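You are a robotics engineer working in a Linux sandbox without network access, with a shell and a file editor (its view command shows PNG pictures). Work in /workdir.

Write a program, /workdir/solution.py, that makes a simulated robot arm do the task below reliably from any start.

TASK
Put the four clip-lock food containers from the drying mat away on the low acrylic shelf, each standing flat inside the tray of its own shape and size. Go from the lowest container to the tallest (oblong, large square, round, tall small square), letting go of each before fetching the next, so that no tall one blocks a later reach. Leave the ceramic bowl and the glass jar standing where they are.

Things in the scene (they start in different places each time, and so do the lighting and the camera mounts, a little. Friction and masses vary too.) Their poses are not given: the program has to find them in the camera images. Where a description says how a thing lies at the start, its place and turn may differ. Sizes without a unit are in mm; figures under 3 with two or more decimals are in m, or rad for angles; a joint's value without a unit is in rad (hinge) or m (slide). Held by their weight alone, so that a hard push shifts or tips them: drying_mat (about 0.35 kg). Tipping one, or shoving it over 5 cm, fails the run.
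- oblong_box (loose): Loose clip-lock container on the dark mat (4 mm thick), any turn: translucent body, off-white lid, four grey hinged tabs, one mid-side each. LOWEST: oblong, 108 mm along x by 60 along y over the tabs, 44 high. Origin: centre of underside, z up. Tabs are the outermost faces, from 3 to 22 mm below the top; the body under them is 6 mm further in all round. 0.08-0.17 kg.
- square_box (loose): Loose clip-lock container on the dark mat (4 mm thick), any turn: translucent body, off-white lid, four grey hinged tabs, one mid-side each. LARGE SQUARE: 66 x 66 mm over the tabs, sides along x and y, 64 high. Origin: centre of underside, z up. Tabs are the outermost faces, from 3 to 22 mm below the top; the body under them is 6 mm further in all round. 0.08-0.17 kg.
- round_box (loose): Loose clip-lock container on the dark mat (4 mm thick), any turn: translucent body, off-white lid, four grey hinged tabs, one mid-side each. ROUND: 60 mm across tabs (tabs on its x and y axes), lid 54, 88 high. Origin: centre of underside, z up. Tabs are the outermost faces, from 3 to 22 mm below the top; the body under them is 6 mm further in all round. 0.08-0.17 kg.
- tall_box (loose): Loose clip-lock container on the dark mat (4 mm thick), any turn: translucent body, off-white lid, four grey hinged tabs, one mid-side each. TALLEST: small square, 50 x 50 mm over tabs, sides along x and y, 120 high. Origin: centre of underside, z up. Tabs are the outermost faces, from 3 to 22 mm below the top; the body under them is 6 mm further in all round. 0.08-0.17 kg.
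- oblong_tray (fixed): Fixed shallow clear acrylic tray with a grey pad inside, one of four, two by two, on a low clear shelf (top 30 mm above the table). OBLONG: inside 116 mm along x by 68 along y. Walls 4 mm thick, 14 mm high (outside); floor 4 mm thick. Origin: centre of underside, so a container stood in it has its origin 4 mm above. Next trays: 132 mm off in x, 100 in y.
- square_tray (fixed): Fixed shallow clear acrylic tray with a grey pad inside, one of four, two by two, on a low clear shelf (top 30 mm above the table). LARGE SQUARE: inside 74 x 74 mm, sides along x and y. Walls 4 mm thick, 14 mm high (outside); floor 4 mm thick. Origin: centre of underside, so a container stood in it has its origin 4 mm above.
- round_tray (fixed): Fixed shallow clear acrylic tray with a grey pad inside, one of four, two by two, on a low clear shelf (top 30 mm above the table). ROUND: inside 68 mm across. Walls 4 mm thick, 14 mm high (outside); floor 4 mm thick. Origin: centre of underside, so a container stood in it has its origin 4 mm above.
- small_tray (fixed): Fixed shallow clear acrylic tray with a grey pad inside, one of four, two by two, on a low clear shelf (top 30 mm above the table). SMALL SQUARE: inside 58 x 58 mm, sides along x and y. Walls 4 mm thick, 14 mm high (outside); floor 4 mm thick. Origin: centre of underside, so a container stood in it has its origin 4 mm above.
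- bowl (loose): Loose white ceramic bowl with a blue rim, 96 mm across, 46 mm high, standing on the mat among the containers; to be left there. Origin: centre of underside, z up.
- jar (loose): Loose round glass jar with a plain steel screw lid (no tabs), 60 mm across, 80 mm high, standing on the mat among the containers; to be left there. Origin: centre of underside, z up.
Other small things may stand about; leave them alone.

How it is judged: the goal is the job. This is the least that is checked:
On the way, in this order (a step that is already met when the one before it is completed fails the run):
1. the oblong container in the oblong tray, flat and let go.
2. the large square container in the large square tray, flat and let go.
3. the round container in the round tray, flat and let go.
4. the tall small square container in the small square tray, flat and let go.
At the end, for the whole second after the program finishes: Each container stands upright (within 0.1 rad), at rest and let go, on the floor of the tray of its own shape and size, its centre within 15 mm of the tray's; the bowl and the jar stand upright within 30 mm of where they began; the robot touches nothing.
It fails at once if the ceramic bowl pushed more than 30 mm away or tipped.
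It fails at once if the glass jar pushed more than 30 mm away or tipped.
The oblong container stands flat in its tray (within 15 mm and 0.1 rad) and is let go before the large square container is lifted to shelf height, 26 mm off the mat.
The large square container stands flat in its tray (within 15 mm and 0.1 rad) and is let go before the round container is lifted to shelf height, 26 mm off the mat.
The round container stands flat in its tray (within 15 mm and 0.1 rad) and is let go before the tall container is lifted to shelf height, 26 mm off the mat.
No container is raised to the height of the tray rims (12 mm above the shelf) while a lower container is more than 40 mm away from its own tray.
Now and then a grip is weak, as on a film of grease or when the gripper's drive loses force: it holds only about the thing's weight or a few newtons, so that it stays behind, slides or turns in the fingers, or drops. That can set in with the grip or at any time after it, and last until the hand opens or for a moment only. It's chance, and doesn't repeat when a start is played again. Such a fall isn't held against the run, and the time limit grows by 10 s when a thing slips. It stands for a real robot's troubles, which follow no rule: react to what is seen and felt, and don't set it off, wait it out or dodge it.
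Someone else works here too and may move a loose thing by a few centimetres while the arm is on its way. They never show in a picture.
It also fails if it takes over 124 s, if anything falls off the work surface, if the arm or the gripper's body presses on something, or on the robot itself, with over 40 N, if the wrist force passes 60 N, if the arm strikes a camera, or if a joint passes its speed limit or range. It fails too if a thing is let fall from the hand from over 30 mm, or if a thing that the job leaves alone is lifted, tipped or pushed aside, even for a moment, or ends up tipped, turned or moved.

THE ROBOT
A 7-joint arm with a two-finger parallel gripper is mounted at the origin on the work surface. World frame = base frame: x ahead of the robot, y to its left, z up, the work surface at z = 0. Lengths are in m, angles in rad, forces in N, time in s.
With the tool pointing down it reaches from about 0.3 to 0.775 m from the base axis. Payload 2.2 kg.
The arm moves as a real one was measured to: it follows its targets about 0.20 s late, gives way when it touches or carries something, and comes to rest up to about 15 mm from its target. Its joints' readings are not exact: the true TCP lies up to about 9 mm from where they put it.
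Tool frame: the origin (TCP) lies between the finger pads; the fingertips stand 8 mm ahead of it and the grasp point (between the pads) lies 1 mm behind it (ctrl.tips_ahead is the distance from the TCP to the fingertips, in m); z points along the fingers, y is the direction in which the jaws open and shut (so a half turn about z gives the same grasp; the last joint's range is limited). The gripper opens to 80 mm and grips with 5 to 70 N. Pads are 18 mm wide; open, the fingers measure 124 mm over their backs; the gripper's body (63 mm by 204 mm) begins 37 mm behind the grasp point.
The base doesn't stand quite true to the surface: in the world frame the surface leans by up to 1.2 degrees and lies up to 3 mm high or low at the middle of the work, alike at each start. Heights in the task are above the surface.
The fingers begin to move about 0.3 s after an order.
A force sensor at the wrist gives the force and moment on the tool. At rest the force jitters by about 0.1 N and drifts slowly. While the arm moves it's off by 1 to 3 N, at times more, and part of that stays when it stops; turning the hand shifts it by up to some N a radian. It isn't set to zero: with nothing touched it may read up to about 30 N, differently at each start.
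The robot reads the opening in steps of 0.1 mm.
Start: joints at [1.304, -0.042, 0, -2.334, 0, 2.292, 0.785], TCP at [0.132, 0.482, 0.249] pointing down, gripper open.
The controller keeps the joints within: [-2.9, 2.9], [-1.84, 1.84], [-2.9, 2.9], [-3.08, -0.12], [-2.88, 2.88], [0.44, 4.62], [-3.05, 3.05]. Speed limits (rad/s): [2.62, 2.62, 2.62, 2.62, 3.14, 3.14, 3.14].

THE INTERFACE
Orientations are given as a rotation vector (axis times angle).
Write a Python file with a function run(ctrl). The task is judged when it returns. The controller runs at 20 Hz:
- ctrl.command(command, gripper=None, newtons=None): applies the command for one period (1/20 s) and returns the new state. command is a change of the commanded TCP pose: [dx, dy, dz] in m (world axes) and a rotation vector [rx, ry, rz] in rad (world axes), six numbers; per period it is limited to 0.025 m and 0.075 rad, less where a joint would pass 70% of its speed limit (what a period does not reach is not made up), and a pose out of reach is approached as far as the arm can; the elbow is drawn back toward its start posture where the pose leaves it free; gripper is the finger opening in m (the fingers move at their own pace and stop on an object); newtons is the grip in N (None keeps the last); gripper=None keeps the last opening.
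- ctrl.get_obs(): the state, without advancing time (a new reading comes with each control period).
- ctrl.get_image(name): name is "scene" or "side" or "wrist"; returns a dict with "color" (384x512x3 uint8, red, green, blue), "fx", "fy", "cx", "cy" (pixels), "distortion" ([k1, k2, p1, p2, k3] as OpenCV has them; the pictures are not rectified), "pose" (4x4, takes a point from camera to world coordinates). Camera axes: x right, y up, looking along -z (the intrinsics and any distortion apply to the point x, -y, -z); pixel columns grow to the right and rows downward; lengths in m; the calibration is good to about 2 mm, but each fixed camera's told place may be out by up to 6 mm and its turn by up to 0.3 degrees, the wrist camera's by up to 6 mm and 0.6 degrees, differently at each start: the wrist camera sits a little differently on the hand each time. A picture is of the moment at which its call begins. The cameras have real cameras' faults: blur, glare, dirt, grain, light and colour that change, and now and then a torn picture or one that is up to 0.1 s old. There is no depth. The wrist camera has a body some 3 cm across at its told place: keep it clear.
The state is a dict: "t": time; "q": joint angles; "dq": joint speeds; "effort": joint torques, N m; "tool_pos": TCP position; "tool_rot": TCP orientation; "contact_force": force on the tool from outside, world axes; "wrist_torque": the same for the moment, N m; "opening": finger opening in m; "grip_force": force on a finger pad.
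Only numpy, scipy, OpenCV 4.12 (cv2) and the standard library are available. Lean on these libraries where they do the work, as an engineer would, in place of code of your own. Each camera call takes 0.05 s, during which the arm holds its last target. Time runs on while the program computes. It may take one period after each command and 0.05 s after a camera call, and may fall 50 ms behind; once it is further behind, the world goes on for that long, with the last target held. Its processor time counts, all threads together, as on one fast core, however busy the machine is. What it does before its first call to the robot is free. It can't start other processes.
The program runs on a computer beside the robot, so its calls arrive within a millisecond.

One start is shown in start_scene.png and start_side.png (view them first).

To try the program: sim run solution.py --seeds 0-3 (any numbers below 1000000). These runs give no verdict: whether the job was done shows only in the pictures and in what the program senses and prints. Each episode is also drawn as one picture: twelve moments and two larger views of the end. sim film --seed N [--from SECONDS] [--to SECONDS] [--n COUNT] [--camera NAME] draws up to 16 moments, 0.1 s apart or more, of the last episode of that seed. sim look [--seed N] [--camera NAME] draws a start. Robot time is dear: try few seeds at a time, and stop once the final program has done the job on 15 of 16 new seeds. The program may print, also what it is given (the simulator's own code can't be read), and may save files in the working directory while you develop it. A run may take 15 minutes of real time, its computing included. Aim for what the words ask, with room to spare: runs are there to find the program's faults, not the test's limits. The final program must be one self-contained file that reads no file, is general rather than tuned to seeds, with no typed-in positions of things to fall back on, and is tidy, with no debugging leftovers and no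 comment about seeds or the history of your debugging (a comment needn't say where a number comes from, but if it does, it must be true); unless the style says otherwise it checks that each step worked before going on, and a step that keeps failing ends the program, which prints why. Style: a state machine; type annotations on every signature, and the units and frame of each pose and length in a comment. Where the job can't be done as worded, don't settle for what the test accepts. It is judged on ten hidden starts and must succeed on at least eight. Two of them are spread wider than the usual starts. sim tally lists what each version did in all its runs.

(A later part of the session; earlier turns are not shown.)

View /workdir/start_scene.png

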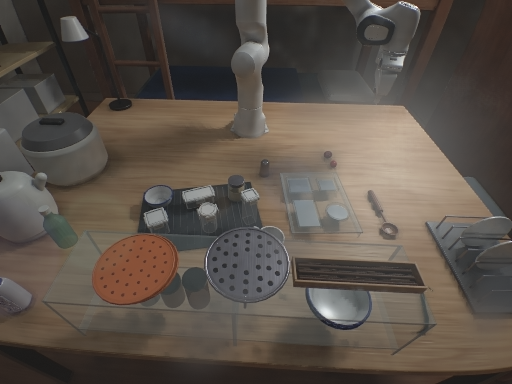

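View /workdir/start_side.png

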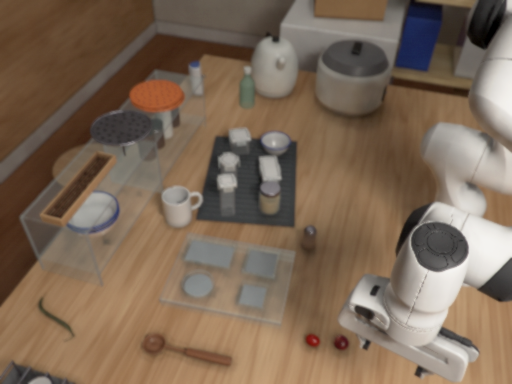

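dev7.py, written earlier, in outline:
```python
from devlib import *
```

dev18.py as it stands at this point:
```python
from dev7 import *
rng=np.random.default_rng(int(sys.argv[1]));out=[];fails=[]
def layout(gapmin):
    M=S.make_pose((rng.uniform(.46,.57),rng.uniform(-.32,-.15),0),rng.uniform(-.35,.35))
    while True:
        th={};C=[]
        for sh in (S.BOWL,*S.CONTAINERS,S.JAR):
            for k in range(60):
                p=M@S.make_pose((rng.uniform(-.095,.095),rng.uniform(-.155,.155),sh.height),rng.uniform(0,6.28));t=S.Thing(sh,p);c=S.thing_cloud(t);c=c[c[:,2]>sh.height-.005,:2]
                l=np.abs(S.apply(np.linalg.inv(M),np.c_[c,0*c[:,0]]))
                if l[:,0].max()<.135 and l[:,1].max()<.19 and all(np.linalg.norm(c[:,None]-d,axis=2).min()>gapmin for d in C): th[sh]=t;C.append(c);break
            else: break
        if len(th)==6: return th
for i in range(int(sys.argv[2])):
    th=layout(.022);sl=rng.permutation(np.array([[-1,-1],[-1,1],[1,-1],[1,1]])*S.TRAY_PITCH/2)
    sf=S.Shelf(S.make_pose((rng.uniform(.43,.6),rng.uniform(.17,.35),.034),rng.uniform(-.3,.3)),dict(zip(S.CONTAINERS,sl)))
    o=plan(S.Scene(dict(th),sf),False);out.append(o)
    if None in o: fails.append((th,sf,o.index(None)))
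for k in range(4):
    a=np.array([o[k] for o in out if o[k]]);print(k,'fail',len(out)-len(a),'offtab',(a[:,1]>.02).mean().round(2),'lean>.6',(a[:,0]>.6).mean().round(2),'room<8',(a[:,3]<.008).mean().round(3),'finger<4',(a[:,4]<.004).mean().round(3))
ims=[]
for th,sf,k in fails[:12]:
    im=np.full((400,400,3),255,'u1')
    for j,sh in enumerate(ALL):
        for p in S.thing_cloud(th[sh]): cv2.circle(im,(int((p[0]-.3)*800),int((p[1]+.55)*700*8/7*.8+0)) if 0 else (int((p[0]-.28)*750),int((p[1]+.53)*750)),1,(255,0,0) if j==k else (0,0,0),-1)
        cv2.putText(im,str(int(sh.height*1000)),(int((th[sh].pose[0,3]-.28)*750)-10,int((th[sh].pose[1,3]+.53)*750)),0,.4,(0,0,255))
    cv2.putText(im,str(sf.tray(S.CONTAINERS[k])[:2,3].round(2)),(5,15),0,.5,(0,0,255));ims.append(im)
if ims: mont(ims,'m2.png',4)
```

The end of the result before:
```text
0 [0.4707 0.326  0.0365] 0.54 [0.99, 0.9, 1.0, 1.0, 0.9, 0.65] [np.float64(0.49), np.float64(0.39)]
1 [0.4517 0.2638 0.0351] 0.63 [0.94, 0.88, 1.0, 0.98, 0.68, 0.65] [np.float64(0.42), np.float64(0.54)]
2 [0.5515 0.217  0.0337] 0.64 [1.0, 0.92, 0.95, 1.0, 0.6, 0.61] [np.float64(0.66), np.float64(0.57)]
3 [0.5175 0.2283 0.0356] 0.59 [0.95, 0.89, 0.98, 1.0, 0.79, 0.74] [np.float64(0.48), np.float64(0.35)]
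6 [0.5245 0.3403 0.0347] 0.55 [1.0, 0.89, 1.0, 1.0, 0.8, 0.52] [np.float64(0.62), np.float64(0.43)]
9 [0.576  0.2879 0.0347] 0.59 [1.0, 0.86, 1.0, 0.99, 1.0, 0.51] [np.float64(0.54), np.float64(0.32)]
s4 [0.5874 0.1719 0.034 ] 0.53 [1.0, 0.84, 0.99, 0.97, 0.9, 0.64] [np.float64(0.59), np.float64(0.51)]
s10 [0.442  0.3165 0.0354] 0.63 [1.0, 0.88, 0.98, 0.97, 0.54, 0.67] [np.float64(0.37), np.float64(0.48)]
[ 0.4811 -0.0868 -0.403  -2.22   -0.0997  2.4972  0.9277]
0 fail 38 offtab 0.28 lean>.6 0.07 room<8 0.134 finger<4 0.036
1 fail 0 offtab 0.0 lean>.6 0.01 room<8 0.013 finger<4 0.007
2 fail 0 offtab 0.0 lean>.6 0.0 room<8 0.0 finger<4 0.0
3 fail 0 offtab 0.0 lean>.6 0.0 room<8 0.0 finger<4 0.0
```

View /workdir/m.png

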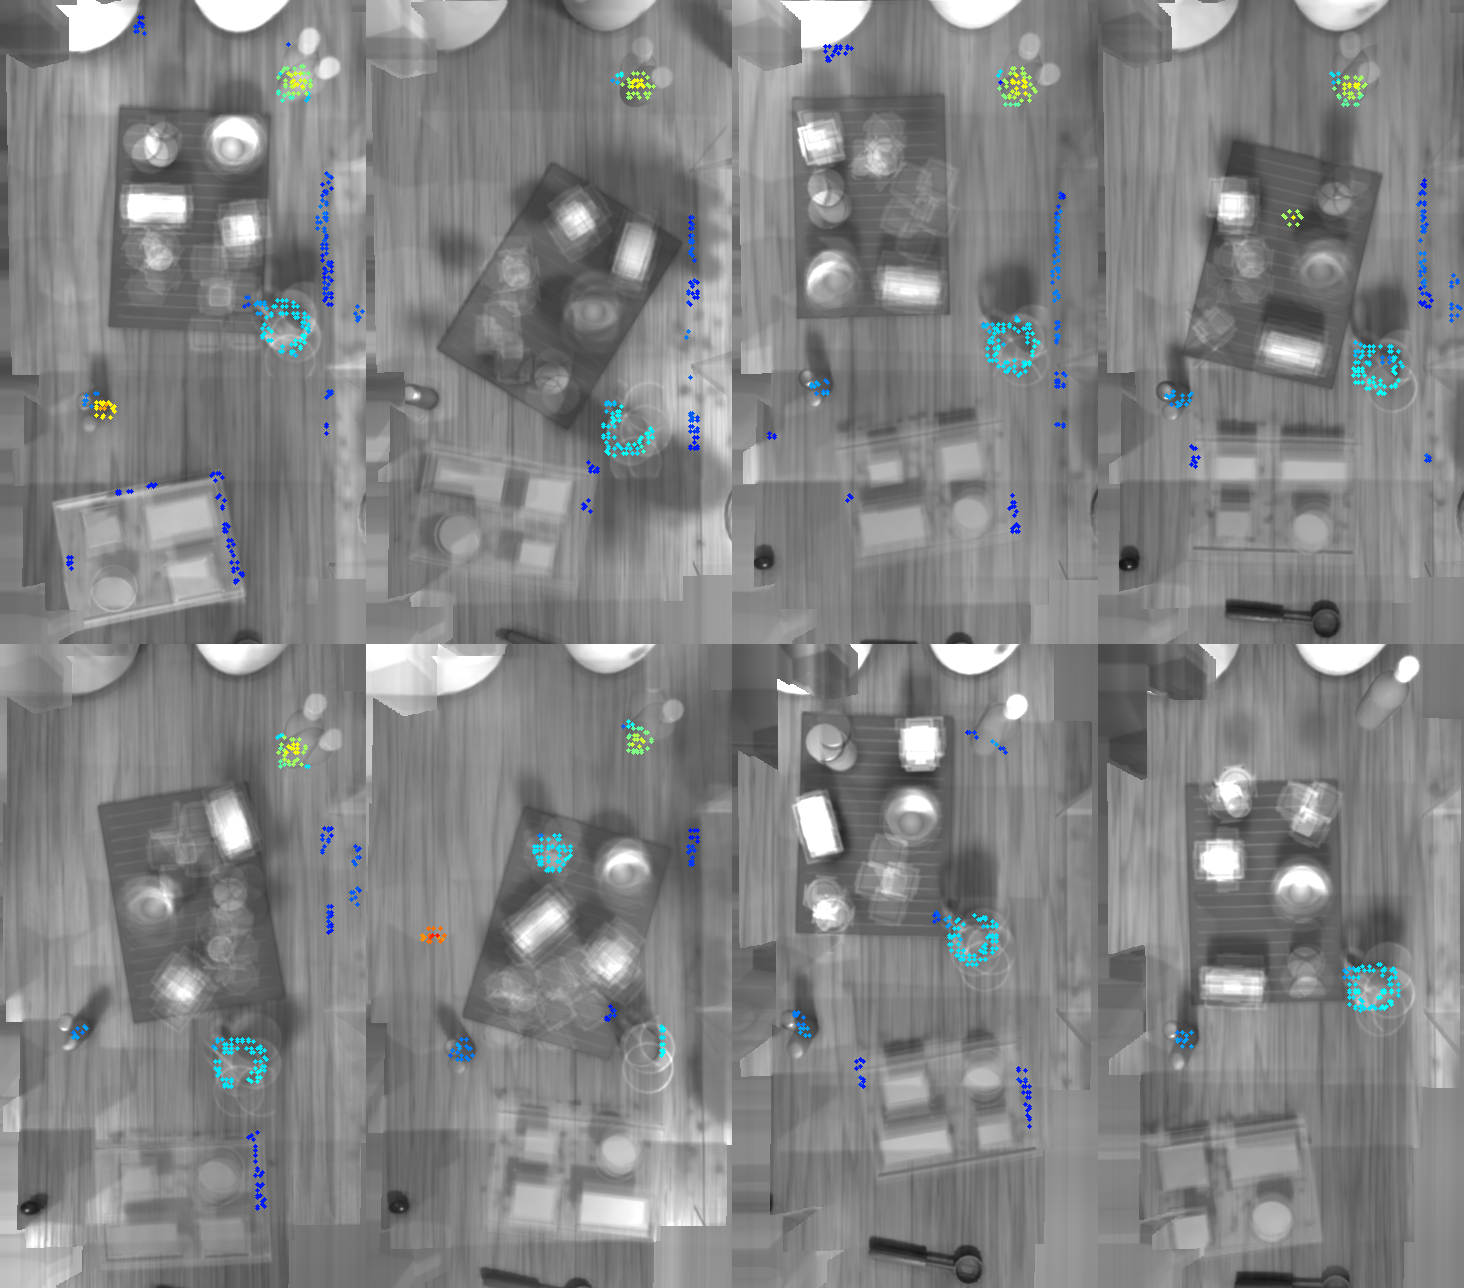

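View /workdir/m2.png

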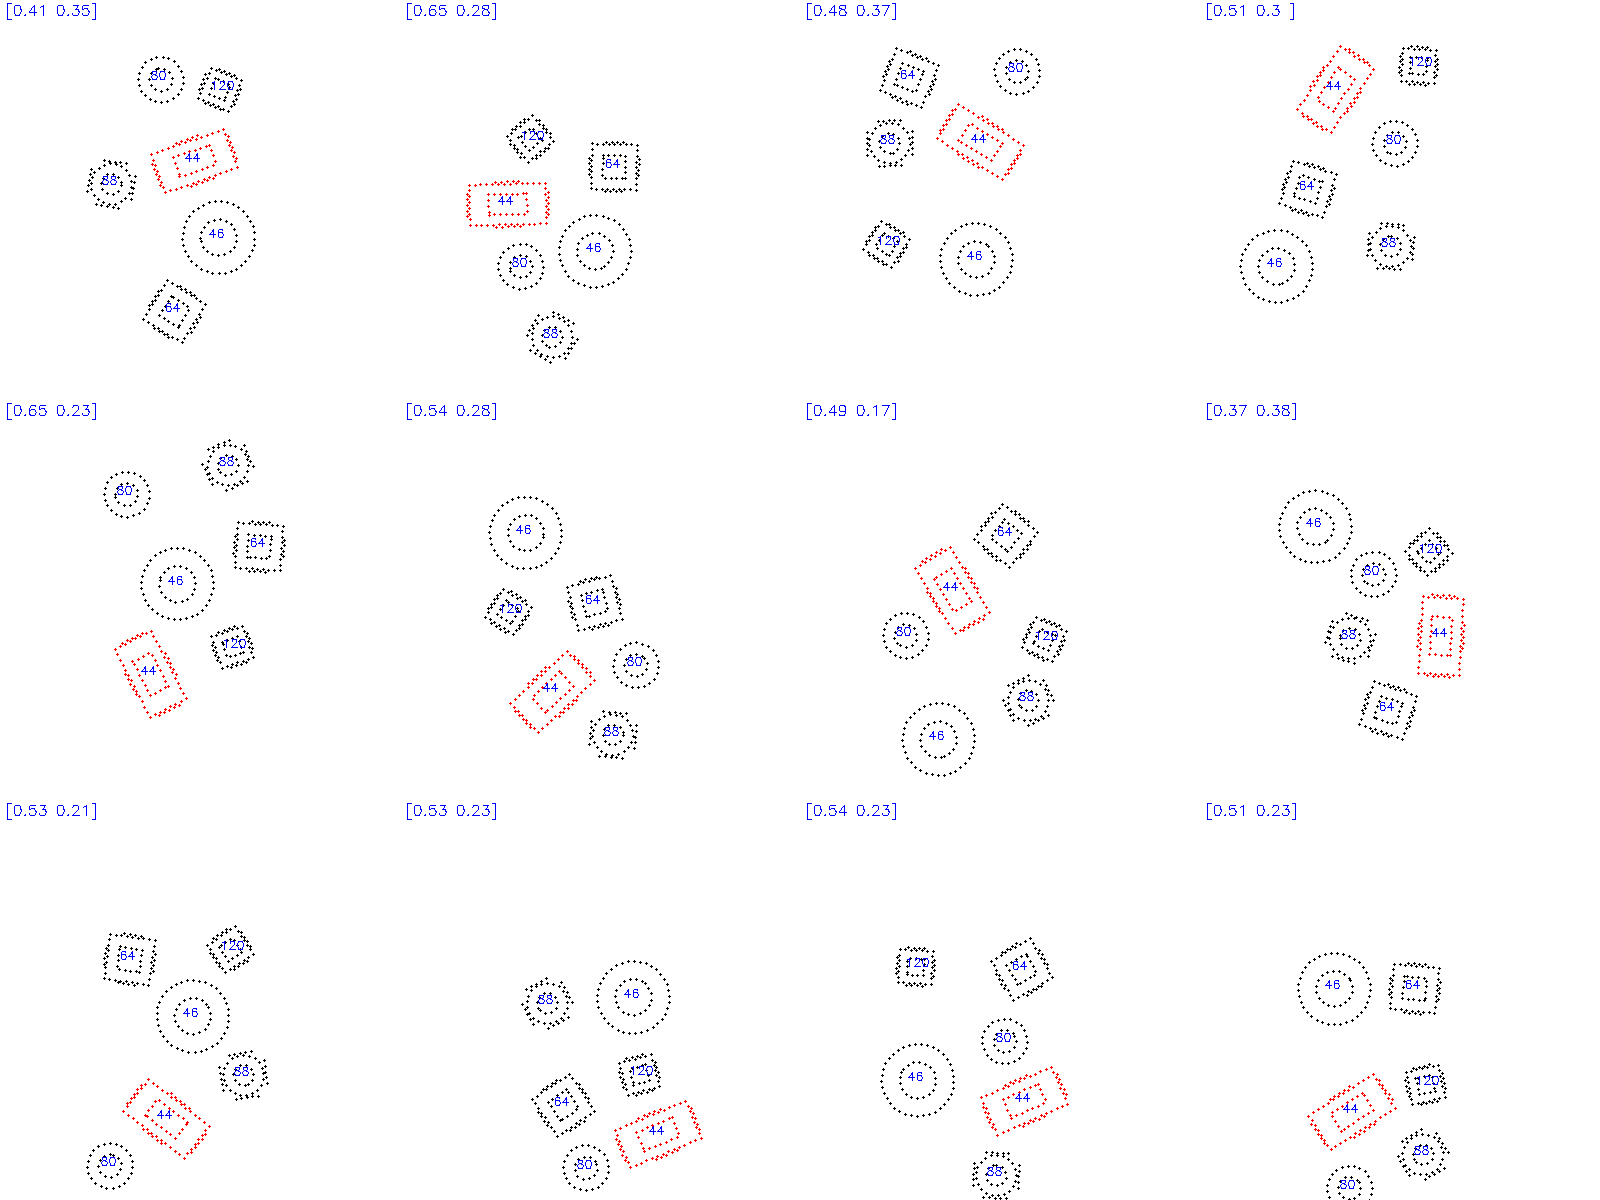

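```bash
cd /workdir; cat > dev19.py <<'E'
from dev7 import *
import itertools
src=open('dev18.py').read();exec(src[src.index('def layout'):src.index('for i in range')])
rng=np.random.default_rng(0);LAY=[]
for i in range(150):
    th=layout(.022);sl=rng.permutation(np.array([[-1,-1],[-1,1],[1,-1],[1,1]])*S.TRAY_PITCH/2)
    LAY.append((th,S.Shelf(S.make_pose((rng.uniform(.43,.6),rng.uniform(.17,.35),.034),rng.uniform(-.3,.3)),dict(zip(S.CONTAINERS,sl)))))
pickle.dump([([t.pose for t in (th[s] for s in ALL)],sf.pose,[sf.slots[c] for c in S.CONTAINERS]) for th,sf in LAY],open('data/lay.pk','wb'))
ob=S.CONTAINERS[0]
def opts(backs,leans,yaws):
    def f(shape):
        for h,l,b,y in itertools.product((0,np.pi),leans,backs,yaws):
            for d in ((.005,.013) if abs(b)<.02 else (.005,)):
                w=.06 if abs(b)<.02 else .054
                yield S.Grasp(h+y,l,b,d,w+.018,w),l+abs(b)*50+abs(y)*5
    return f
B=(-.042,-.031,-.008,0,.008,.031,.042);LL=(0,.25,.45,.65,.8,.95,1.1)
for name,f in (('now',S.grasp_options),('more',opts(B,LL,(0,))),('diag',opts(B,LL,(0,-.3,.3)))):
    S.grasp_options=f;geo=[];kin=0
    for th,sf in LAY:
        sc=S.Scene(dict(th),sf);G=[g for g,c in f(ob)];H=np.array([g.hand(th[ob].pose,0) for g in G]);room,_=S.hand_costs(H,.074,sc.cloud(ob));own=S.clearance(H,S.BODY_BOXES,S.thing_cloud(th[ob]))
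        geo.append(room[own>.003].max());kin+=S.plan_grasp(sc,th[ob],h1,q1) is None
    geo=np.array(geo);print(name,'geo<3',(geo<.003).sum(),'geo<8',(geo<.008).sum(),'fail',kin)
E
python3 dev19.py; python3 - <<'E'
from dev7 import *
L=run(0);t,sp,sl,cl=L['scene0'];N={s.name:s for s in ALL};sc=S.Scene({N[n]:S.Thing(N[n],p) for n,p in t},S.Shelf(sp,dict(zip(S.CONTAINERS,sl))),cl);plan(sc)
for s in (6,9):
    V=survey(s);th=S.find_things(V);g=S.Grid.over(S.WORK_AREA,.002);sc,_=S.top_scores(V,S.JAR,g,.08);P=g.place(*np.indices(sc.shape))
    for k in range(7):
        c=np.unravel_index(sc.argmax(),sc.shape);f=S.fit_each(V,S.top_edges(S.JAR),S.make_pose((*P[c],.08)),S.standing_slack(S.JAR));print(s,P[c],round(sc[c],2),round(f.quality,2));sc[np.linalg.norm(P-P[c],axis=-1)<.02]=-1
E
```

```text
[ 0.4811 -0.0868 -0.403  -2.22   -0.0997  2.4972  0.9277]
now geo<3 20 geo<8 37 fail 38
more geo<3 18 geo<8 33 fail 33
diag geo<3 4 geo<8 11 fail 11
[ 0.4811 -0.0868 -0.403  -2.22   -0.0997  2.4972  0.9277]
cannot unpack non-iterable NoneType object
large square  0.03s yaw 1.46 lean 0.25 back 0.003 depth 0.013 room 16 40 arm 0.105 place [0.545  0.3589 0.0888 1.3731 0.2499]
round         0.02s yaw 0.43 lean 0.0 back 0.003 depth 0.013 room 18 40 arm 0.146 place [ 0.4132  0.3883  0.1128 -0.1977  0.    ]
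tall square   0.02s yaw 0.02 lean 0.0 back 0.003 depth 0.013 room 40 40 arm 0.209 place [ 0.3936  0.2903  0.1448 -0.1977  0.    ]
6 [ 0.614 -0.21 ] 0.82 0.5
6 [ 0.6  -0.11] 0.65 0.47
6 [0.63  0.088] 0.64 0.51
6 [ 0.532 -0.044] 0.62 0.53
6 [ 0.54  -0.282] 0.58 0.41
6 [ 0.616 -0.304] 0.5 0.43
6 [ 0.488 -0.192] 0.47 0.33
9 [0.684 0.058] 0.79 0.5
9 [ 0.536 -0.282] 0.77 0.62
9 [ 0.628 -0.094] 0.67 0.51
9 [ 0.48 -0.02] 0.66 0.37
9 [ 0.558 -0.022] 0.53 0.41
9 [0.572 0.474] 0.52 0.4
9 [ 0.578 -0.022] 0.46 0.33
```

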